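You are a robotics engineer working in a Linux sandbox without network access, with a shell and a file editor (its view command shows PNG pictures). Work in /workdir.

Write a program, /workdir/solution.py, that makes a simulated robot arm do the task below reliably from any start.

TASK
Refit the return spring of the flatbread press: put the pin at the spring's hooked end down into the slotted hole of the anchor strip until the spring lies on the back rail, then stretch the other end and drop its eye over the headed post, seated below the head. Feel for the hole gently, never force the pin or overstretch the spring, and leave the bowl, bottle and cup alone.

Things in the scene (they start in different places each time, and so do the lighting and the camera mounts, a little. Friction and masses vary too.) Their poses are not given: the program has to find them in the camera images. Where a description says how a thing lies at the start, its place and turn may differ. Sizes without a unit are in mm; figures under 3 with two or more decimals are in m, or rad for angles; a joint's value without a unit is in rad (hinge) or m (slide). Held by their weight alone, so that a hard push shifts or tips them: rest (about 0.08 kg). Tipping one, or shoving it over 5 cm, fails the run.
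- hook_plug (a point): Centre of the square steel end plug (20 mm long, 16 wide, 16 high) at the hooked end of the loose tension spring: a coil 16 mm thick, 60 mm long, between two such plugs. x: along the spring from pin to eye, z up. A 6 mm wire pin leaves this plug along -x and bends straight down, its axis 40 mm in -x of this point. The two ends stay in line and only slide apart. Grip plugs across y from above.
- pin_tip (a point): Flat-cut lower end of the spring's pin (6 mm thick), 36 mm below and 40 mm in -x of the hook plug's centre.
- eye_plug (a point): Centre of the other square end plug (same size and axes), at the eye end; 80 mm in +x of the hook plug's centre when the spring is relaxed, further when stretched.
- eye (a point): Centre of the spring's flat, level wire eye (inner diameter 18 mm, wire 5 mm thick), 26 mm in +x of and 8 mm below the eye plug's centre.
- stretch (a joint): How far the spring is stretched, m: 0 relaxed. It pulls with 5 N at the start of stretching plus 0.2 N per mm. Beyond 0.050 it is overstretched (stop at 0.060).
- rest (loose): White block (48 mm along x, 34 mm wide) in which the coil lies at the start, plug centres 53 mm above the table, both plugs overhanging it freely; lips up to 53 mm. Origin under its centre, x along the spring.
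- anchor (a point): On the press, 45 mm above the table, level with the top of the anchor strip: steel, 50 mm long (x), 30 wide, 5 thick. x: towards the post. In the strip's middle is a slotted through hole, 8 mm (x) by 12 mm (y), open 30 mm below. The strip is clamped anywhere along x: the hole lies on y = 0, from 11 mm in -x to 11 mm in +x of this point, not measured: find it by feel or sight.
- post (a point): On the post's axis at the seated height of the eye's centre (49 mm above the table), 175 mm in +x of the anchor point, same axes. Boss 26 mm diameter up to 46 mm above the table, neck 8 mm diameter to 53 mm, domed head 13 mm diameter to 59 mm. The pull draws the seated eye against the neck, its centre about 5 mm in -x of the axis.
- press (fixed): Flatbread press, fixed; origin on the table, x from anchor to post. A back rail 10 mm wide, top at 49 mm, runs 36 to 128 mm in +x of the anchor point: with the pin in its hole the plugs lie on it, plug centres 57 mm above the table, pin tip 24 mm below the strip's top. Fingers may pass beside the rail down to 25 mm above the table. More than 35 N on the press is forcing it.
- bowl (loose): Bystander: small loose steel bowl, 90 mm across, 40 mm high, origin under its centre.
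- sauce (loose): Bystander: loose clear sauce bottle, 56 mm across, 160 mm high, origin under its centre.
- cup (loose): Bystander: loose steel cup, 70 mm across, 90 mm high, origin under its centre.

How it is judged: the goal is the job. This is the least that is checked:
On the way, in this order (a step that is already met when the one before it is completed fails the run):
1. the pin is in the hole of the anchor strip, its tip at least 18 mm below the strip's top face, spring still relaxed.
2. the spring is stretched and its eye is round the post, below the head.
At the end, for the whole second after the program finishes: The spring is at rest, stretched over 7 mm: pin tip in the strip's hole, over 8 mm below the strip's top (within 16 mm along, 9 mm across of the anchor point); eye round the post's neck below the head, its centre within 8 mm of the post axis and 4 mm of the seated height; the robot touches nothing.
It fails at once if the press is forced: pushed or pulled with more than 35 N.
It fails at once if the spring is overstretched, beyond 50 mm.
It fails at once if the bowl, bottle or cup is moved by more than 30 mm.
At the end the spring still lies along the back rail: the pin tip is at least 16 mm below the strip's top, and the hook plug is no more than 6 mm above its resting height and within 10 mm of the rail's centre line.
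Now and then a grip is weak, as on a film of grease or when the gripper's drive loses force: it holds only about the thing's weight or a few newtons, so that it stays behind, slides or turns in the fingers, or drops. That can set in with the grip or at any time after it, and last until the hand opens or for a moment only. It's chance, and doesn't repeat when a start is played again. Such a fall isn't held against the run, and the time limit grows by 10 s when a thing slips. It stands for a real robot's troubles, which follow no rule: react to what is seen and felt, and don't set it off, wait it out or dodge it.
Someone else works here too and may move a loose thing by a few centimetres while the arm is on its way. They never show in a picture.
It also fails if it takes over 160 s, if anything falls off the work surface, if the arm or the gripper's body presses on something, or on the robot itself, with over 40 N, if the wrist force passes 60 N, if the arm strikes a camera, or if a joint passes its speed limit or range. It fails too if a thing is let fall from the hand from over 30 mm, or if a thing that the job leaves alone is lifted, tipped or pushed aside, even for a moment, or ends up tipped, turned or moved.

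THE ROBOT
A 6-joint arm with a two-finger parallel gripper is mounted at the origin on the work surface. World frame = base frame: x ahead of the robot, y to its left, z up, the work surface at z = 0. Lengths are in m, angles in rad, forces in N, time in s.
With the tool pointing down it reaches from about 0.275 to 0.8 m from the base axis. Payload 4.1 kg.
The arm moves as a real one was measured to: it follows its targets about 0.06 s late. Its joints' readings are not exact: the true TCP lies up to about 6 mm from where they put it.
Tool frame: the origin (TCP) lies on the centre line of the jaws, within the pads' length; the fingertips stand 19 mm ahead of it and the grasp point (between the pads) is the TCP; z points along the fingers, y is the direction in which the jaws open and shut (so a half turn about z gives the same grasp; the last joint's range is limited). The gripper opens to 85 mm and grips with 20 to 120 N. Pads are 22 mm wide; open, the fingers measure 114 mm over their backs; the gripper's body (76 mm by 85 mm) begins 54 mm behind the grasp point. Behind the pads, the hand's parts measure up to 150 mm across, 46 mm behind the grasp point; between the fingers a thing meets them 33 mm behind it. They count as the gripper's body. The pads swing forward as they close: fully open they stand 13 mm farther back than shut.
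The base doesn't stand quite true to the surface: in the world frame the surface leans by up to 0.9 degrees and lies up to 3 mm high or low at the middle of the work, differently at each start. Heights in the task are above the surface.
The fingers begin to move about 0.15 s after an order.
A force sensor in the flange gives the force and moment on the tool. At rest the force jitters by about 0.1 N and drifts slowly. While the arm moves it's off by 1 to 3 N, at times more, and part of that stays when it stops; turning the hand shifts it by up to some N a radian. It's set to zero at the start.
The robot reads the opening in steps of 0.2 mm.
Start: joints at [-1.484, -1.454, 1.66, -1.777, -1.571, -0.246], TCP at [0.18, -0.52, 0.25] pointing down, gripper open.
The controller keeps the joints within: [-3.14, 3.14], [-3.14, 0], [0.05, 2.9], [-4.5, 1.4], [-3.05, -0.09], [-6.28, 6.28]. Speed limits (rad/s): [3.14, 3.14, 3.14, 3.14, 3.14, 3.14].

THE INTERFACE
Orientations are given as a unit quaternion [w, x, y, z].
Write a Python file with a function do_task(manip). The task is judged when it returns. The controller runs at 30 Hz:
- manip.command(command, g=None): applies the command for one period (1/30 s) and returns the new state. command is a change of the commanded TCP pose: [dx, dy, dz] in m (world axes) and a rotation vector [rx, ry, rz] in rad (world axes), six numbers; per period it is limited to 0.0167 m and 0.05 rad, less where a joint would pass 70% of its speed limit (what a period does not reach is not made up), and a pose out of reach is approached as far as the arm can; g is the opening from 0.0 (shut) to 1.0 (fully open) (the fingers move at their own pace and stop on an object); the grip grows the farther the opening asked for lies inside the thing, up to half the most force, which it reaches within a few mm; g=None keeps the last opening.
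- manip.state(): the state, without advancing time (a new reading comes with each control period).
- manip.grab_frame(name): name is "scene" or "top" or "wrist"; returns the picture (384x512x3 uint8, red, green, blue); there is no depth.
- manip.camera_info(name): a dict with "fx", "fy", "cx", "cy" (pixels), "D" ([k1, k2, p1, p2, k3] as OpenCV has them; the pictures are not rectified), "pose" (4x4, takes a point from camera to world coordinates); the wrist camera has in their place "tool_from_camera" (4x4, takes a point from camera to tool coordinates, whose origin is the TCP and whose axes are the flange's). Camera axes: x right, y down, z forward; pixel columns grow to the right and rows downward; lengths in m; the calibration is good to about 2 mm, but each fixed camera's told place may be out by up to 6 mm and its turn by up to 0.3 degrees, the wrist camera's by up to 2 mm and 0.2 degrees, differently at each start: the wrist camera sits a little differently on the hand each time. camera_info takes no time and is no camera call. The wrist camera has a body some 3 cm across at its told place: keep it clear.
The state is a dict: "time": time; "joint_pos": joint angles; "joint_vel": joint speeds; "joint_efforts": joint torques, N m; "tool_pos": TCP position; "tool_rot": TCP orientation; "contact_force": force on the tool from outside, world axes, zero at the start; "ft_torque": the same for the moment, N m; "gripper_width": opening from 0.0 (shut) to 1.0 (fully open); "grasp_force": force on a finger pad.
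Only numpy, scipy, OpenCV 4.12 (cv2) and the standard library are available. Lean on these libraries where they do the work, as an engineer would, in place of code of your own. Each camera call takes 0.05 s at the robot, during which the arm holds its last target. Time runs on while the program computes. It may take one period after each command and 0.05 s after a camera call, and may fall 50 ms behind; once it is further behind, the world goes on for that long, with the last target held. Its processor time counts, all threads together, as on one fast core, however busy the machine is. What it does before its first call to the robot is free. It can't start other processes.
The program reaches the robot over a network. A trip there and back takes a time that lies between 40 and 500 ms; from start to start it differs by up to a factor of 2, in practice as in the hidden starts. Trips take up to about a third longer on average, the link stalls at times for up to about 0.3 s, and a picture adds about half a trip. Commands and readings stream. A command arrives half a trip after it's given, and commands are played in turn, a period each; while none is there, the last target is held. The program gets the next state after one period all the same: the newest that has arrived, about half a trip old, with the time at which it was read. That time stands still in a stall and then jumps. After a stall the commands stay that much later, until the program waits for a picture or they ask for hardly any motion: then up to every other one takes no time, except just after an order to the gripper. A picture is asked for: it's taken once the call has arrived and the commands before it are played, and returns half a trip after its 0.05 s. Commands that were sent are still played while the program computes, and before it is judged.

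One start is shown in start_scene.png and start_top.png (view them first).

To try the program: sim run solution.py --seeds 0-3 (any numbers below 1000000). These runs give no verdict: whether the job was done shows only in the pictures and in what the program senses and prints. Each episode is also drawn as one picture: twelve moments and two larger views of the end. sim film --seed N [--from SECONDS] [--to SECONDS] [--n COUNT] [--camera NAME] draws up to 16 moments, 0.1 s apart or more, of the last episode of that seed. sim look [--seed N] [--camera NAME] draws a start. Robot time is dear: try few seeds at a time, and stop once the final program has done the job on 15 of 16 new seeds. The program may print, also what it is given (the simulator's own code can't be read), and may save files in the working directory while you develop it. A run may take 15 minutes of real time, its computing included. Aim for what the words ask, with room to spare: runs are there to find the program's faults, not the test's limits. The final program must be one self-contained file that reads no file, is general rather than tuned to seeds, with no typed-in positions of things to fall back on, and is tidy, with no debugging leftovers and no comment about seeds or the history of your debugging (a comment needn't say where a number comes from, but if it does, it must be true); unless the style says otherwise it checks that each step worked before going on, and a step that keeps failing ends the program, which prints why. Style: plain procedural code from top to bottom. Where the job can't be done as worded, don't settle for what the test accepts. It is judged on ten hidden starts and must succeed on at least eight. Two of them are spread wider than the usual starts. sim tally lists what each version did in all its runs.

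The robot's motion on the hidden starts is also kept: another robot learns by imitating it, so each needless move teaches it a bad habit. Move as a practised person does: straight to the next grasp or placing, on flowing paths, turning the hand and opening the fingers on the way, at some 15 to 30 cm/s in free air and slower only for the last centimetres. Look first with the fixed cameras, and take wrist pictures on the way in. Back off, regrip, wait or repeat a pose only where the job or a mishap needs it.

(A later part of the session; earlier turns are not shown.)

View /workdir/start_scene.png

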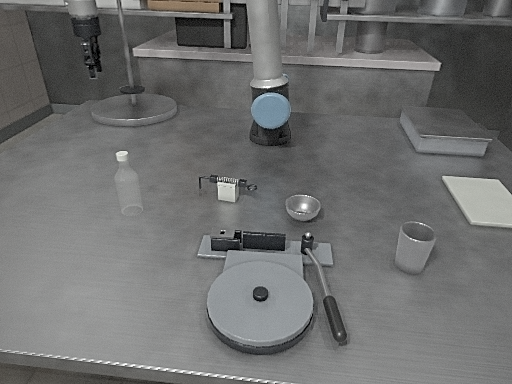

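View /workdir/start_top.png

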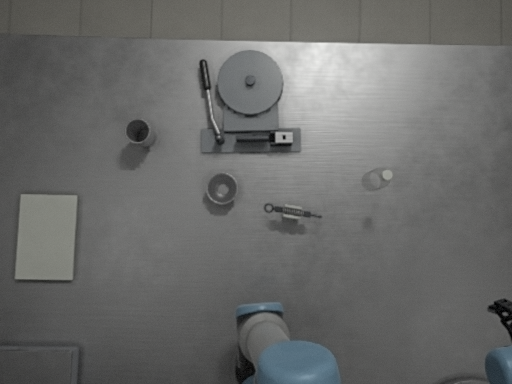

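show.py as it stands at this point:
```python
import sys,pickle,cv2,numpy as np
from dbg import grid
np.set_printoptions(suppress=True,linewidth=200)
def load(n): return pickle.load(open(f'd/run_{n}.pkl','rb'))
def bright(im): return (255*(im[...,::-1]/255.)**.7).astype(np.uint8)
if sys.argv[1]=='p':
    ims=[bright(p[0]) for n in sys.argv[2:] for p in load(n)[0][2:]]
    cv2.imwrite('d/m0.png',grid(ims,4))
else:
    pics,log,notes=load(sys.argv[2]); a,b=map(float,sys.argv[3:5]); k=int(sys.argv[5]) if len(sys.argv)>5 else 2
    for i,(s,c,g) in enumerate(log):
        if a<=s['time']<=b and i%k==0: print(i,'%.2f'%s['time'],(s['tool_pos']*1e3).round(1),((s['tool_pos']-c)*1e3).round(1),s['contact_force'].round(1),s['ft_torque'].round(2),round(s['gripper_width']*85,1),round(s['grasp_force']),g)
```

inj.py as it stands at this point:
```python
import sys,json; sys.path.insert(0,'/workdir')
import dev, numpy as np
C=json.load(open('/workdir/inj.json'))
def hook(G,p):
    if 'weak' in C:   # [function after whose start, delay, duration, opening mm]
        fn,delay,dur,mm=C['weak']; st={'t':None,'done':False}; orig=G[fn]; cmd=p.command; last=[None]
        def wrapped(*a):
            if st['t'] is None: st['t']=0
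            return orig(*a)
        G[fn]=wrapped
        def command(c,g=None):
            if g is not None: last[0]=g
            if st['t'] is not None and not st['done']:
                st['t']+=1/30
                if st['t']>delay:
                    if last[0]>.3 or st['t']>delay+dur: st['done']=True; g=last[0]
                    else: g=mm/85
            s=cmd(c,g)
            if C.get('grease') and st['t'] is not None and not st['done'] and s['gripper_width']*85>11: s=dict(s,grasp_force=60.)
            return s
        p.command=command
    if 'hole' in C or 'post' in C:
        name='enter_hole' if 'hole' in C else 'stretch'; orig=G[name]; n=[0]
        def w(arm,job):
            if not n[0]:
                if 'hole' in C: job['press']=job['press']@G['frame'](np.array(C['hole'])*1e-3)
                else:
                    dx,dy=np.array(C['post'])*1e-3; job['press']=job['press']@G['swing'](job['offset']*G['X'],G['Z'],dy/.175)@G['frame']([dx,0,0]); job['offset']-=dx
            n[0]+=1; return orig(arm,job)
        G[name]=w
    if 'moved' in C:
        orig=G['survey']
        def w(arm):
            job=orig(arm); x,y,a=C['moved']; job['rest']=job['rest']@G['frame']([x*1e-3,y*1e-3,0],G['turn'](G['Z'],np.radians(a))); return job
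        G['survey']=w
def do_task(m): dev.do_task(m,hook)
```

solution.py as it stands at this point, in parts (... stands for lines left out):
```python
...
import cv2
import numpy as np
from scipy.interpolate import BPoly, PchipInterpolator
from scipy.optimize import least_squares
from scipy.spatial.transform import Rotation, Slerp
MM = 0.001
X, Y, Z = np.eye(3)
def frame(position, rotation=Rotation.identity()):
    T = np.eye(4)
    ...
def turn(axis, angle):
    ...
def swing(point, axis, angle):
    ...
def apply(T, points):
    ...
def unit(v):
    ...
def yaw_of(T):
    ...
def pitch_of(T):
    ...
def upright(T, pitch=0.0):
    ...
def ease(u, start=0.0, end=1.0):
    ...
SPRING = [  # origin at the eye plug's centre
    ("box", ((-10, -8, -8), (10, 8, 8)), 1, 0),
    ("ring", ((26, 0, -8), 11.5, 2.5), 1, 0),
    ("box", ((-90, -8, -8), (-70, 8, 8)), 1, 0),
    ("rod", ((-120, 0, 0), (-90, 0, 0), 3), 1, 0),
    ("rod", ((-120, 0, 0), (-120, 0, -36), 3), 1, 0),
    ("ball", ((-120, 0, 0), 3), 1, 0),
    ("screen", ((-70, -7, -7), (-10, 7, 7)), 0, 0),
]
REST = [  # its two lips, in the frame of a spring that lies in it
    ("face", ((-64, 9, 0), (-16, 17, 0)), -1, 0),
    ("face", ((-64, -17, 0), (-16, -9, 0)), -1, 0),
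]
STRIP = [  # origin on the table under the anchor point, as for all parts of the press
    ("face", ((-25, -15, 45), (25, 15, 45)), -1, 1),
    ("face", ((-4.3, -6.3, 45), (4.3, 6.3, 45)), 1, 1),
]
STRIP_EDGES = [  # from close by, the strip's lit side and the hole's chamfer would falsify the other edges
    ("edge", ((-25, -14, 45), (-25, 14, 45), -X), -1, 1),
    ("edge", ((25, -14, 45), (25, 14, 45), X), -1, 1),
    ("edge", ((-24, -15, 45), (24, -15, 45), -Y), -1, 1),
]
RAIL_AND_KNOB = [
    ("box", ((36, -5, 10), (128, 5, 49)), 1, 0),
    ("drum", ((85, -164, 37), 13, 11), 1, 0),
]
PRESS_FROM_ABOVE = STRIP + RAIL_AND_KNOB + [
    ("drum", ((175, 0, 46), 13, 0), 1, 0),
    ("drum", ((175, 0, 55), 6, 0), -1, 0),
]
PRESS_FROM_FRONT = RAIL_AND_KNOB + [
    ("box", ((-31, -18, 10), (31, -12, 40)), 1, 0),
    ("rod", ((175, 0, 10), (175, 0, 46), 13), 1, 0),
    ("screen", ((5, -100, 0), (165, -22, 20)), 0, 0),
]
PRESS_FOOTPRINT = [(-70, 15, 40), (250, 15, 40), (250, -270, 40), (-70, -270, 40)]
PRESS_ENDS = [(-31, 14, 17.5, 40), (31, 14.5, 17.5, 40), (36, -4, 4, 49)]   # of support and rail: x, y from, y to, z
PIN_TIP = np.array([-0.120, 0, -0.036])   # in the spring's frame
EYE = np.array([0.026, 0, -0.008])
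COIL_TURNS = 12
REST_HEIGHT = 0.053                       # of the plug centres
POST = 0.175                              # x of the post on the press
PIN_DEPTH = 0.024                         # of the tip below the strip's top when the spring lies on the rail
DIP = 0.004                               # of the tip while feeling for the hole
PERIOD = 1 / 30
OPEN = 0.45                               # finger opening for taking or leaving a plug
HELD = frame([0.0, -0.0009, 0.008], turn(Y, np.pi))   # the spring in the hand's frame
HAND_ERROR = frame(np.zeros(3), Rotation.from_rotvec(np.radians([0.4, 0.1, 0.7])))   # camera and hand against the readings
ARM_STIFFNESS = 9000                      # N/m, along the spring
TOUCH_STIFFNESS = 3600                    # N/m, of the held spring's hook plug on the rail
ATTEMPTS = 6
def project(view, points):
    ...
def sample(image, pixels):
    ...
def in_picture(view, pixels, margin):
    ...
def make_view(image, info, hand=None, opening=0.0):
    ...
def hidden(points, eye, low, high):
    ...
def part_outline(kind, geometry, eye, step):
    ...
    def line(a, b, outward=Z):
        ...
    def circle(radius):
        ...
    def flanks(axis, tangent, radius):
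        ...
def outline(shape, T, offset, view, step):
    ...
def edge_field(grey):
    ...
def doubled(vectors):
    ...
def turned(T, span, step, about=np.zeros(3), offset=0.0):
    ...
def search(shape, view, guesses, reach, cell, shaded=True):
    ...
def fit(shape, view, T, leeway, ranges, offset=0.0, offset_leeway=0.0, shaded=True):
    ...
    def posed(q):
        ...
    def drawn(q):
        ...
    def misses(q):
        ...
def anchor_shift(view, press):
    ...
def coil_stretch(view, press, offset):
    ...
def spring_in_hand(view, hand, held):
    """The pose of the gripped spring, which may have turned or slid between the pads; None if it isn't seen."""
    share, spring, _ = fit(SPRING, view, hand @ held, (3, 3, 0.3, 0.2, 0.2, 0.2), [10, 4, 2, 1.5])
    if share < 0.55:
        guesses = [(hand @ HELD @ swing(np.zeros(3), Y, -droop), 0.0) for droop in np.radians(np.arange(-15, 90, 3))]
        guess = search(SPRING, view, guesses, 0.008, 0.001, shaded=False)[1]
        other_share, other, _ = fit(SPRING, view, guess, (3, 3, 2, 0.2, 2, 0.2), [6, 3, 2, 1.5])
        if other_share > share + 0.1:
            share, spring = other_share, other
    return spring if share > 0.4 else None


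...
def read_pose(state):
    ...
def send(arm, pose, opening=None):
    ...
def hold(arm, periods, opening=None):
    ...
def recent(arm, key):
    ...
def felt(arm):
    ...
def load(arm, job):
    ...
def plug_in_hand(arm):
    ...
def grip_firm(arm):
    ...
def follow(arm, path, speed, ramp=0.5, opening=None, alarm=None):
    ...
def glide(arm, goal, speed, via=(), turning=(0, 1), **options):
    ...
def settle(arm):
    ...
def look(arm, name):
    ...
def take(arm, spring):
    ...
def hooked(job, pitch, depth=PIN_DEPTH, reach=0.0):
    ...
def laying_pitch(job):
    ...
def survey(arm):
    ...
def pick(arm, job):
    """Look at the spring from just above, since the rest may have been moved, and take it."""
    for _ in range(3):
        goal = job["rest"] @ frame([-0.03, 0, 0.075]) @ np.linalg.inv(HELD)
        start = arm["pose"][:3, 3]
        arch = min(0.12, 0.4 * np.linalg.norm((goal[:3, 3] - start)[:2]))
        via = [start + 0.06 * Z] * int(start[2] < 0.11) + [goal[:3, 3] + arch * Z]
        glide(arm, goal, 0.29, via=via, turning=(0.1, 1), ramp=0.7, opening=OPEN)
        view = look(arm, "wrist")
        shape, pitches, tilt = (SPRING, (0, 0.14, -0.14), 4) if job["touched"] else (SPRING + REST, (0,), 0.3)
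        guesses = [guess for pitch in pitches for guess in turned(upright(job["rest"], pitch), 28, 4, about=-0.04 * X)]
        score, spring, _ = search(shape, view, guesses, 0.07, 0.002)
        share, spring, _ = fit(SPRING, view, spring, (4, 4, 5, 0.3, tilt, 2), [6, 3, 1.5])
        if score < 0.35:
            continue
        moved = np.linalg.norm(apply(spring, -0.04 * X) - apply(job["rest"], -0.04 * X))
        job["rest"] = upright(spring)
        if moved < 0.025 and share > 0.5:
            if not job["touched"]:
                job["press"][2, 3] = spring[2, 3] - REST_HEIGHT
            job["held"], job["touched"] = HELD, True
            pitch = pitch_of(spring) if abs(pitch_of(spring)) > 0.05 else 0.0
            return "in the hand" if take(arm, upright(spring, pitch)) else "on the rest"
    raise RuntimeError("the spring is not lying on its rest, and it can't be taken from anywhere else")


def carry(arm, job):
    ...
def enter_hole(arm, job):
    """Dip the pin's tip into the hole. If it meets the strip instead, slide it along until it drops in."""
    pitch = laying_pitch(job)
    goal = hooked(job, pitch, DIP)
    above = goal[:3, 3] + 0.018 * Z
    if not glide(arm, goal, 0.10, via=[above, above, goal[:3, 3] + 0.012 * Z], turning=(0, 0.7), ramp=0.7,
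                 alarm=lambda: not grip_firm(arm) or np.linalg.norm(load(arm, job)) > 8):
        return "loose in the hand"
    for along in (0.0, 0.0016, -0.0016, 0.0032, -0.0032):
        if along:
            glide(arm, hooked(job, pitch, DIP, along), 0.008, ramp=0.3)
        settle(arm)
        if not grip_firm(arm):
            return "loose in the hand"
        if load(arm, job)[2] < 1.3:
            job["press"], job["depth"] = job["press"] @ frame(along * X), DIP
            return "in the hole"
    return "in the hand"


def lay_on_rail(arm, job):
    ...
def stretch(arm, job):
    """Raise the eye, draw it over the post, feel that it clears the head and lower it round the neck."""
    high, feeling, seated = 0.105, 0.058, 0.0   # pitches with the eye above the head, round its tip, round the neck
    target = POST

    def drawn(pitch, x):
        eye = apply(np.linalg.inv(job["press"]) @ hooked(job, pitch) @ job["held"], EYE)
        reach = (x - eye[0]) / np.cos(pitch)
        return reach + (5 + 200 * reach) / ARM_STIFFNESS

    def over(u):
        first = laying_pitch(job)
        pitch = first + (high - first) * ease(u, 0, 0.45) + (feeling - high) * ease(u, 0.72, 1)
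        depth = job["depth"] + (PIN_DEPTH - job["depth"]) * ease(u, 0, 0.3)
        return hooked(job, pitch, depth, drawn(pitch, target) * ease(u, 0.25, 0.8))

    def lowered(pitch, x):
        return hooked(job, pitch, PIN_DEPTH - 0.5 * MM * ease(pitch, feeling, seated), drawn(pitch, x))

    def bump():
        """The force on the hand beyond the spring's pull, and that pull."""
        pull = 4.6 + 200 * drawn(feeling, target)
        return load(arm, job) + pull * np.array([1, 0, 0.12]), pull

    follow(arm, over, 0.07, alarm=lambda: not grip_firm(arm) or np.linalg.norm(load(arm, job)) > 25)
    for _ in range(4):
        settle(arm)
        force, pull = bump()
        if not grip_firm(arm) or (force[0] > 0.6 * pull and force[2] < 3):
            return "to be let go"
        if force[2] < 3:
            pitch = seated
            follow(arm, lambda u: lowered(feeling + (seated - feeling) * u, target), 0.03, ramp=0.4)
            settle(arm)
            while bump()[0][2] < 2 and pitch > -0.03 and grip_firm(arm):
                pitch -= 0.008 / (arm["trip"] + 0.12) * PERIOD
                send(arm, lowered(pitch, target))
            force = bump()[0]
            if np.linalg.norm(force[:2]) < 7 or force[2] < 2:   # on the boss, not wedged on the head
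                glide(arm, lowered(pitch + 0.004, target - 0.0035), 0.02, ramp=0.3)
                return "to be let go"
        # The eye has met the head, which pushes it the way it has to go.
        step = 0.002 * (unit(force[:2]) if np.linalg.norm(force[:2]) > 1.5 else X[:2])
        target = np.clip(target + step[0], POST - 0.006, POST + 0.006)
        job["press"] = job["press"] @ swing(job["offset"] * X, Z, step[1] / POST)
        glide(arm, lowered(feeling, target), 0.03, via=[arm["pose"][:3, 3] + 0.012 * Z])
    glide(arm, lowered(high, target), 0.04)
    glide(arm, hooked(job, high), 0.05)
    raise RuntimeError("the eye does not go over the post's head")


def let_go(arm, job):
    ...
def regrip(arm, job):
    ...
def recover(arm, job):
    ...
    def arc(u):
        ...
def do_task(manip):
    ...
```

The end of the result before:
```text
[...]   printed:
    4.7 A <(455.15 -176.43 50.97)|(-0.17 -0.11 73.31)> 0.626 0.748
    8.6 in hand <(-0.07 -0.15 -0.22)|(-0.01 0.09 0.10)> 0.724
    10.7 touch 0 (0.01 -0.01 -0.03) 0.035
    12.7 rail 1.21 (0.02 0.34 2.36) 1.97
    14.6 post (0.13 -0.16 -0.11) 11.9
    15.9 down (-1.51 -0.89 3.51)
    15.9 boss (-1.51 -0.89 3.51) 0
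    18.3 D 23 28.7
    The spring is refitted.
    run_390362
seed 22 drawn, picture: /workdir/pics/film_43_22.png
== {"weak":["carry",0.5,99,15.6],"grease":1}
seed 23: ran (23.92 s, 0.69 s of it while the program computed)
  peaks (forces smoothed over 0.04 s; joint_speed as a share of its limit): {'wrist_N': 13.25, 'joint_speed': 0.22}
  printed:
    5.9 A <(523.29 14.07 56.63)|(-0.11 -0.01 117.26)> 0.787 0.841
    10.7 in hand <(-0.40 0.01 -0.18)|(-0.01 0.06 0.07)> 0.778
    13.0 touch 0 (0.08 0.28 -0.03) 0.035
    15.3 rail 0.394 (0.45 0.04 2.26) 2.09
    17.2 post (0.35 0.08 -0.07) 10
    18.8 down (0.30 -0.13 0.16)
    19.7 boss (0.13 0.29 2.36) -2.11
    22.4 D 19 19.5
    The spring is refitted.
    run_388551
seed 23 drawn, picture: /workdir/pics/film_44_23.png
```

```bash
cd /workdir; wc -l src.py; python show.py l 388551 8.3 9.8 6
python - <<'E'
s=open('inj.py').read()
s=s.replace("orig=G['survey']","osv=G['survey']").replace("job=orig(arm); x","job=osv(arm); x").replace("orig=G[name]; n","o2=G[name]; n").replace("return orig(arm,job)","return o2(arm,job)")
open('inj.py','w').write(s)
s=open('src.py').read()
a="    high, feeling, seated = 0.105, 0.058, 0.0   # pitches with the eye above the head, round its tip, round the neck\n"
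assert a in s
s=s.replace(a,"    # Pitches that put the eye above the post's head, round the head's tip and round the neck.\n    high, feeling, seated = np.array([0.0175, 0.0085, 0.0]) / (POST - job[\"offset\"])\n")
open('src.py','w').write(s)
E
cat > r.sh <<'E'
echo "$1" > inj.json; echo "== $1"; sim run inj.py --seeds $2 | grep -v -E "press <|spring <|^1 run|ends" | cut -c1-150
E
sh r.sh '{"hole":[2.6,0,0]}' 21;  sh r.sh '{"weak":["carry",0.5,99,16.1],"grease":1}' 23;  python show.py l 388551 8.3 10.8 4
```

```text
762 src.py
162 8.37 [522.6  13.6  64.8] [ -0.    0.2 -18.5] [-0.7  1.2  2.8] [0.04 0.08 0.02] 14.4 61 None
168 8.54 [522.6  13.7  64.7] [ -8.1  12.9 -57. ] [-0.6  1.2  2.7] [0.04 0.08 0.03] 14.4 61 0.18352941176470589
174 8.76 [522.3  13.7  65.7] [-26.9  42.2 -64.8] [-0.1  0.8 -2. ] [0.07 0.02 0.05] 14.4 60 0.18352941176470589
180 8.93 [522.2  13.6  78.4] [-41.6  65.2 -51.6] [ 0.1  0.7 -2.8] [0.08 0.03 0.04] 14.4 60 0.18352941176470589
186 9.18 [533.   -2.4 123.9] [-44.9  71.5  -3. ] [-0.5  1.8  0.5] [0.1  0.01 0.06] 14.4 61 0.18352941176470589
192 9.38 [550.6 -30.8 130.7] [-40.7  64.3   9.5] [ 0.5 -0.  -1. ] [0.05 0.   0.03] 15.6 12 0.18352941176470589
198 9.49 [559.1 -44.4 130.4] [-39.9  62.9  16.7] [-0.6 -0.3 -2.3] [0.07 0.   0.  ] 15.6 12 0.18352941176470589
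204 9.76 [576.2 -71.2 127.2] [-23.5  37.1  16.6] [ 0.7 -0.7 -1.5] [ 0.07 -0.01 -0.04] 15.6 12 0.18352941176470589
== {"hole":[2.6,0,0]}
seed 21: ran (24.05 s, 0.7 s of it while the program computed)
  peaks (forces smoothed over 0.04 s; joint_speed as a share of its limit): {'wrist_N': 13.35, 'joint_speed': 0.23}
  printed:
    6.2 A <(532.01 88.93 53.30)|(0.10 0.07 106.93)> 0.68 0.878
    10.6 in hand <(-0.26 -0.02 -0.12)|(-0.01 0.06 0.10)> 0.678
    12.8 touch 0 (-4.53 0.18 0.79) 0.035
    15.1 rail 0.367 (-5.14 0.44 2.16) 2.19
    17.1 post (0.12 -0.13 0.08) 10.3
    18.6 down (-0.52 -0.19 0.79)
    19.8 boss (-0.44 0.04 2.48) -2.81
    22.5 D 20 20.8
    The spring is refitted.
    run_430751
seed 21 drawn, picture: /workdir/pics/film_45_21.png
== {"weak":["carry",0.5,99,16.1],"grease":1}
seed 23: ran (30.0 s, 1.32 s of it while the program computed)
  peaks (forces smoothed over 0.04 s; joint_speed as a share of its limit): {'wrist_N': 2.91, 'joint_speed': 0.31}
  printed:
    5.9 A <(523.29 14.07 56.63)|(-0.11 -0.01 117.26)> 0.787 0.841
    10.9 in hand <(2.02 -4.32 0.15)|(0.05 -18.10 -0.19)> 0.407
    Setback: the spring is loose in the hand.
    13.8 in hand <(2.54 -0.59 0.00)|(0.00 -0.00 0.02)> 0.337
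    17.1 rest <(0.61 -24.88 0.00)|(0.00 0.00 -28.00)> 0.57
    24.0 A <(485.69 48.64 59.22)|(0.05 5.22 111.87)> 0.443 0.299
    26.2 A <(458.90 33.88 59.78)|(0.04 3.74 133.15)> 0.45 0.457
    28.4 A <(492.93 54.93 58.74)|(0.00 -1.50 108.98)> 0.427 0.255
    Stopped: the spring is not lying on its rest, and it can't be taken from anywhere else.
    run_388551
seed 23 drawn, picture: /workdir/pics/film_46_23.png
164 8.43 [522.6  13.6  64.7] [ -0.6   1.  -30.8] [-0.7  1.1  2.5] [0.05 0.06 0.02] 14.4 61 None
168 8.54 [522.6  13.7  64.7] [ -8.1  12.9 -57. ] [-0.6  1.2  2.7] [0.04 0.08 0.03] 14.4 61 0.18941176470588236
172 8.68 [522.5  13.6  64.9] [-21.4  33.8 -64.9] [ 0.2  1.1 -0.3] [-0.02 -0.09  0.05] 14.4 61 0.18941176470588236
176 8.82 [522.2  13.7  68.6] [-32.   50.2 -62.2] [-0.6  1.2 -3.3] [0.06 0.02 0.04] 14.4 60 0.18941176470588236
180 8.93 [522.2  13.6  78.4] [-41.6  65.2 -51.6] [ 0.1  0.7 -2.8] [0.08 0.03 0.04] 14.4 60 0.18941176470588236
184 9.07 [524.5  10.3 106.2] [-48.7  76.8 -22. ] [-0.4  3.1 -2. ] [0.34 0.18 0.03] 14.4 60 0.18941176470588236
188 9.24 [539.9 -13.3 128.7] [-42.6  67.9   3.4] [ 1.   0.5 -1.1] [-0.03 -0.07  0.06] 15.6 19 0.18941176470588236
192 9.38 [550.7 -30.9 130.8] [-40.6  64.3   9.7] [0.5 0.  0.8] [-0.02 -0.02  0.03] 16.1 0 0.18941176470588236
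196 9.43 [554.4 -36.7 130.8] [-43.1  68.1  14.7] [ 0.5 -0.9 -0.3] [ 0.   -0.01  0.  ] 16.1 0 0.18941176470588236
200 9.62 [567.7 -57.8 129.4] [-31.9  50.4  17.7] [ 0.6 -1.9 -1.1] [-0.29 -0.12  0.  ] 16.1 0 0.18941176470588236
204 9.76 [576.3 -71.3 127.4] [-23.4  37.   16.8] [ 0.7 -0.6  0.3] [-0.01 -0.01 -0.04] 16.1 0 0.18941176470588236
```

View /workdir/pics/film_46_23.png

```bash
cd /workdir; python show.py p 388551; sed -n '1,3p;700,762p' src.py | head -5; grep -c . src.py; grep -n "^def " src.py | awk -F'[ (]' '{print $2}' | sort | uniq -d
```

View /workdir/d/m0.png

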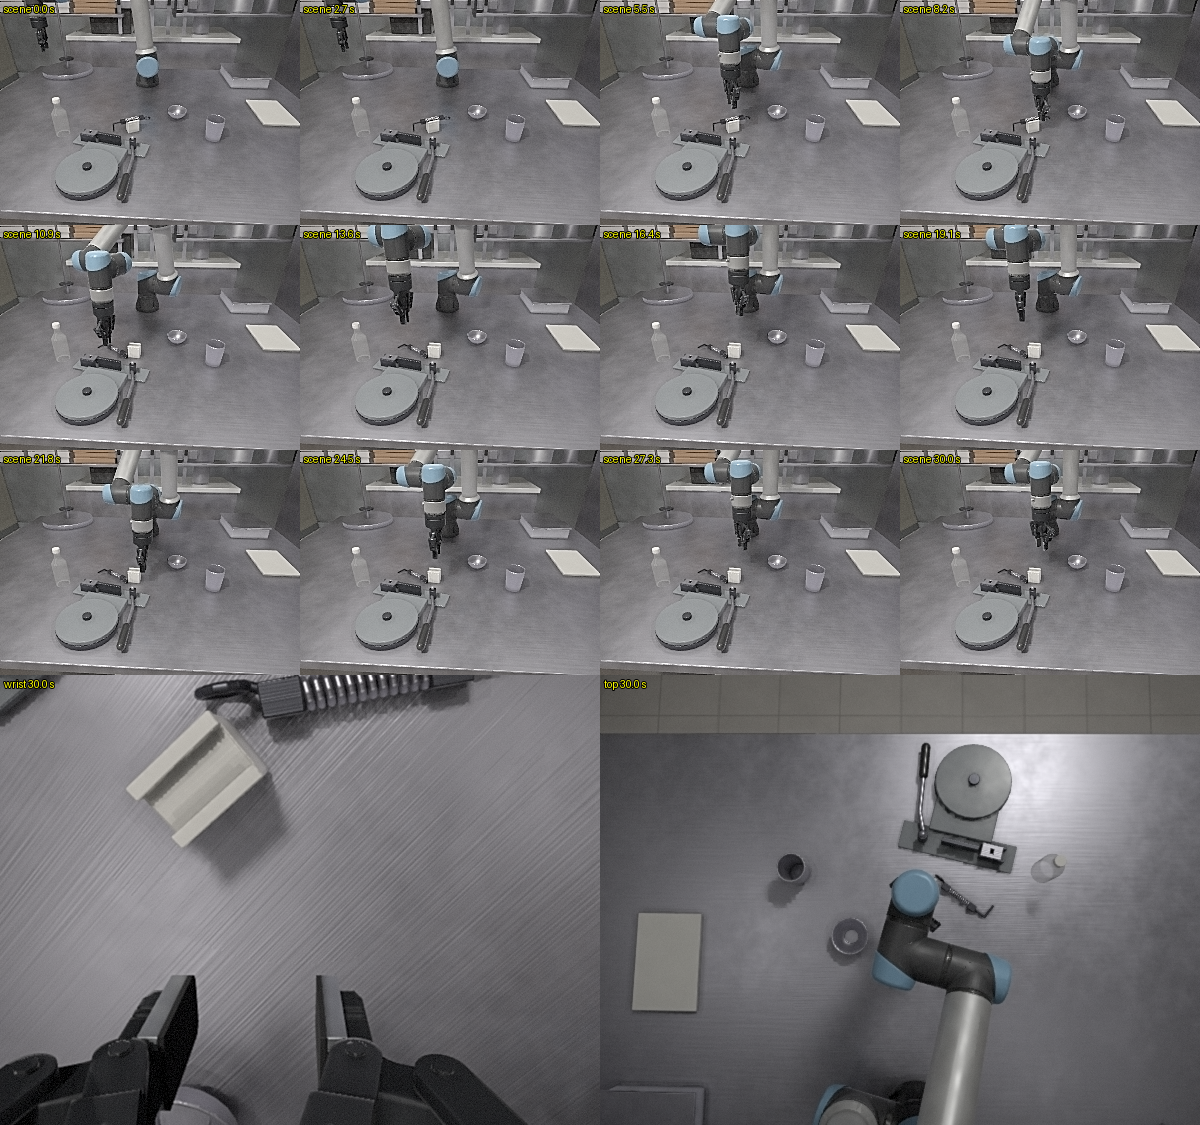

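```text
"""Refit the return spring of the flatbread press.

The spring is taken by its eye plug, with the wrist camera over its hook plug, and that one grip does
    will make up for it; if it hangs, lay it back on the rest to be taken afresh."""
    settle(arm)
636
```

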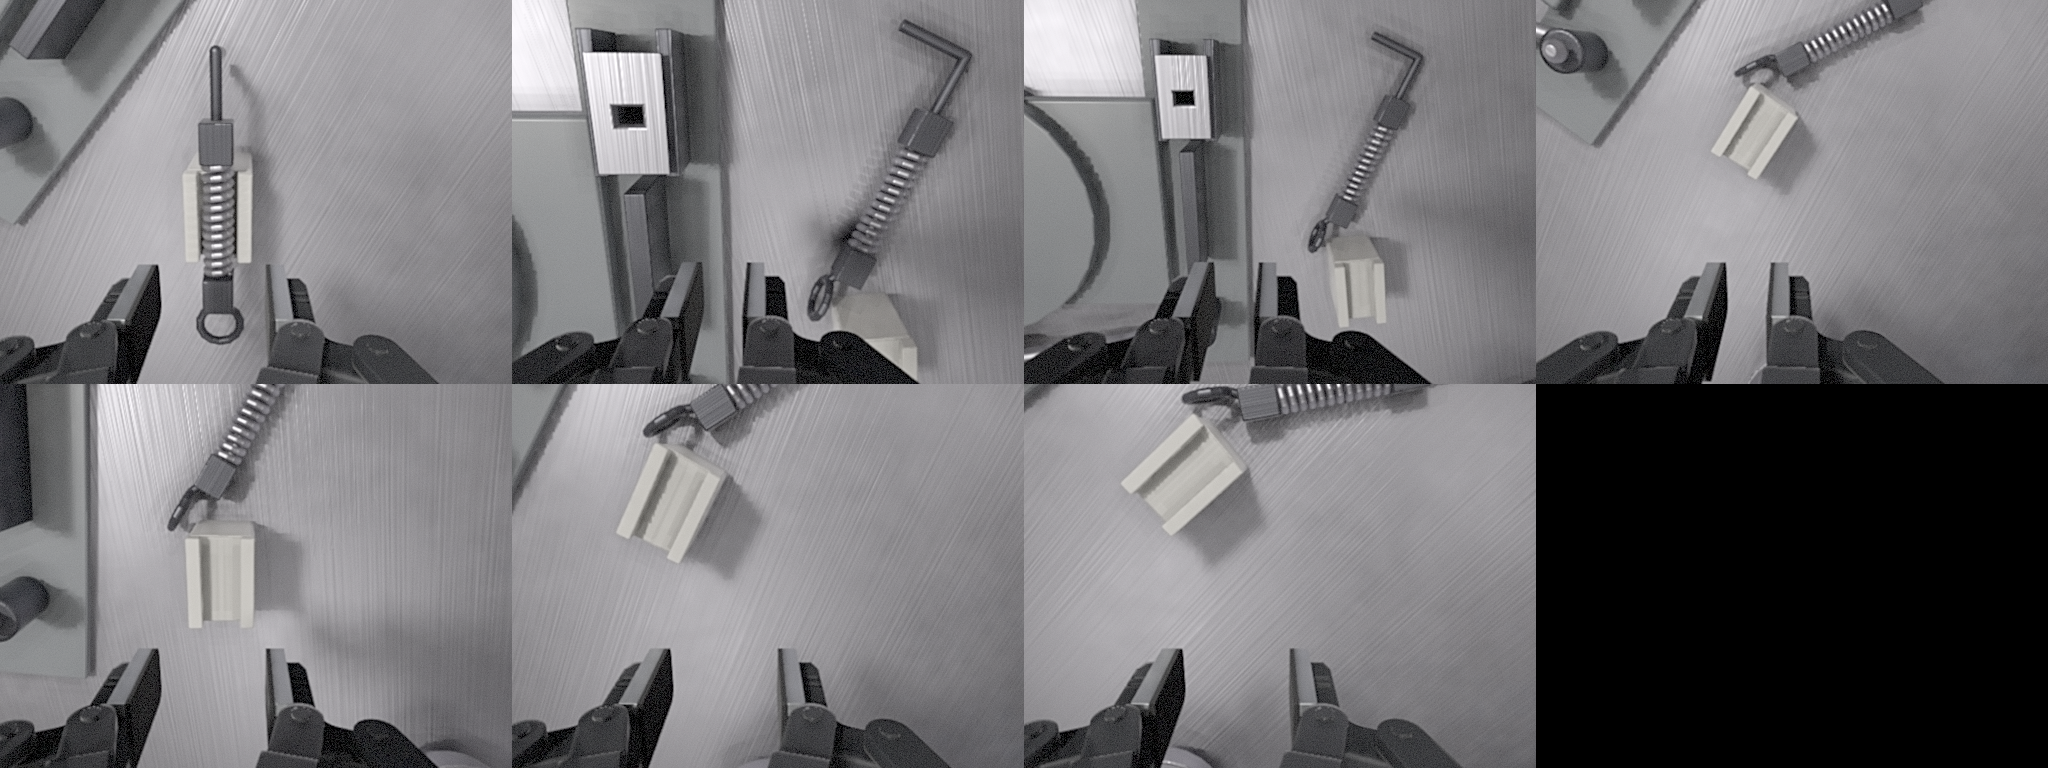

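```bash
cd /workdir; python - <<'E'
s=open('src.py').read()
def rep(a,b):
    global s
    assert s.count(a)==1,(s.count(a),a)
    s=s.replace(a,b)
rep("share > 0.4 else None","share > 0.48 else None")
rep('''            job["press"], job["depth"] = job["press"] @ frame(along * X), DIP
''','''            along += np.clip(load(arm, job)[0] / 5000, -0.0015, 0.0015)   # off the wall, if the pin leans on it
            job["press"], job["depth"] = job["press"] @ frame(along * X), DIP
''')
rep('''        if score < 0.35:
            continue
''','''        if score < 0.5:
            break
''')
open('src.py','w').write(s)
E
sh r.sh '{"weak":["carry",0.5,99,15.8],"grease":1}' 23;  python show.py l 388551 9.2 12 8; sh r.sh '{"weak":["stretch",0.8,99,15.8],"grease":1}' 22;
```

```text
== {"weak":["carry",0.5,99,15.8],"grease":1}
seed 23: ran (41.83 s, 1.16 s of it while the program computed)
  peaks (forces smoothed over 0.04 s; joint_speed as a share of its limit): {'wrist_N': 13.49, 'joint_speed': 0.22}
  printed:
    6.0 A <(523.32 14.06 56.68)|(-0.12 -0.03 117.27)> 0.784 0.834
    11.0 in hand <(0.49 0.55 -0.12)|(-0.08 -26.02 -0.01)> 0.629
    Setback: the spring is loose in the hand.
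    14.1 in hand <(1.58 -0.65 -0.01)|(-0.00 -0.00 0.05)> 0.261
    17.3 rest <(-2.02 -0.65 0.00)|(0.00 0.00 0.00)> 0.627
    23.8 A <(522.26 14.89 56.40)|(-0.14 -0.11 117.53)> 0.808 0.887
    28.4 in hand <(-0.46 -0.05 -0.13)|(-0.02 0.05 0.03)> 0.767
    30.7 touch 0 (0.14 -0.07 0.30) 0.035
    33.1 rail 0.618 (-0.06 0.25 2.06) 2.09
    35.1 post (0.13 -0.37 0.53) 10
    36.5 down (0.48 -0.13 0.63)
    37.5 boss (0.48 0.16 2.10) -2.31
    40.3 D 19 19.5
    The spring is refitted.
    run_388551
seed 23 drawn, picture: /workdir/pics/film_47_23.png
192 9.40 [541.4 -15.8 129.3] [-45.7  72.7   5.9] [ 0.3 -0.  -1.3] [-0.02 -0.01  0.04] 15.7 10 0.18588235294117647
200 9.70 [562.3 -49.1 130.3] [-36.7  58.2  16.6] [-0.8  1.9  1.2] [ 0.18  0.06 -0.02] 15.9 4 0.18588235294117647
208 9.97 [581.6 -79.7 125.8] [-18.1  28.7  15.1] [-1.2  0.2  0.9] [ 0.08 -0.01 -0.04] 15.9 4 0.18588235294117647
216 11.31 [ 599.7 -108.3  110.6] [-0.  0. -0.] [-0.3 -2.2 -0.1] [-0.01  0.03 -0.08] 15.9 4 0.18588235294117647
224 11.50 [ 599.7 -108.3  110.6] [-0.   0.  -0.1] [-0.2 -2.4 -0.1] [-0.02  0.01 -0.11] 15.9 4 0.18588235294117647
232 11.84 [ 599.7 -108.3  110.7] [-0.   0.  -6.3] [-0.2 -2.4 -0.1] [-0.02  0.04 -0.09] 15.9 4 0.18588235294117647
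== {"weak":["stretch",0.8,99,15.8],"grease":1}
seed 22: ran (20.39 s, 0.69 s of it while the program computed)
  peaks (forces smoothed over 0.04 s; joint_speed as a share of its limit): {'wrist_N': 13.11, 'joint_speed': 0.35}
  printed:
    4.7 A <(455.14 -176.43 50.98)|(-0.16 -0.08 73.30)> 0.626 0.779
    8.6 in hand <(-0.05 -0.15 -0.23)|(-0.01 0.09 0.10)> 0.713
    10.6 touch 0 (-0.09 -0.06 -0.13) 0.035
    12.7 rail 1.15 (-0.08 0.42 2.17) 2.08
    14.4 post (0.46 0.31 0.80) 11
    15.7 down (0.87 0.37 1.09)
    16.5 boss (0.98 0.37 2.61) -2.51
    18.9 D 23 24.2
    The spring is refitted.
    run_390362
seed 22 drawn, picture: /workdir/pics/film_48_22.png
```

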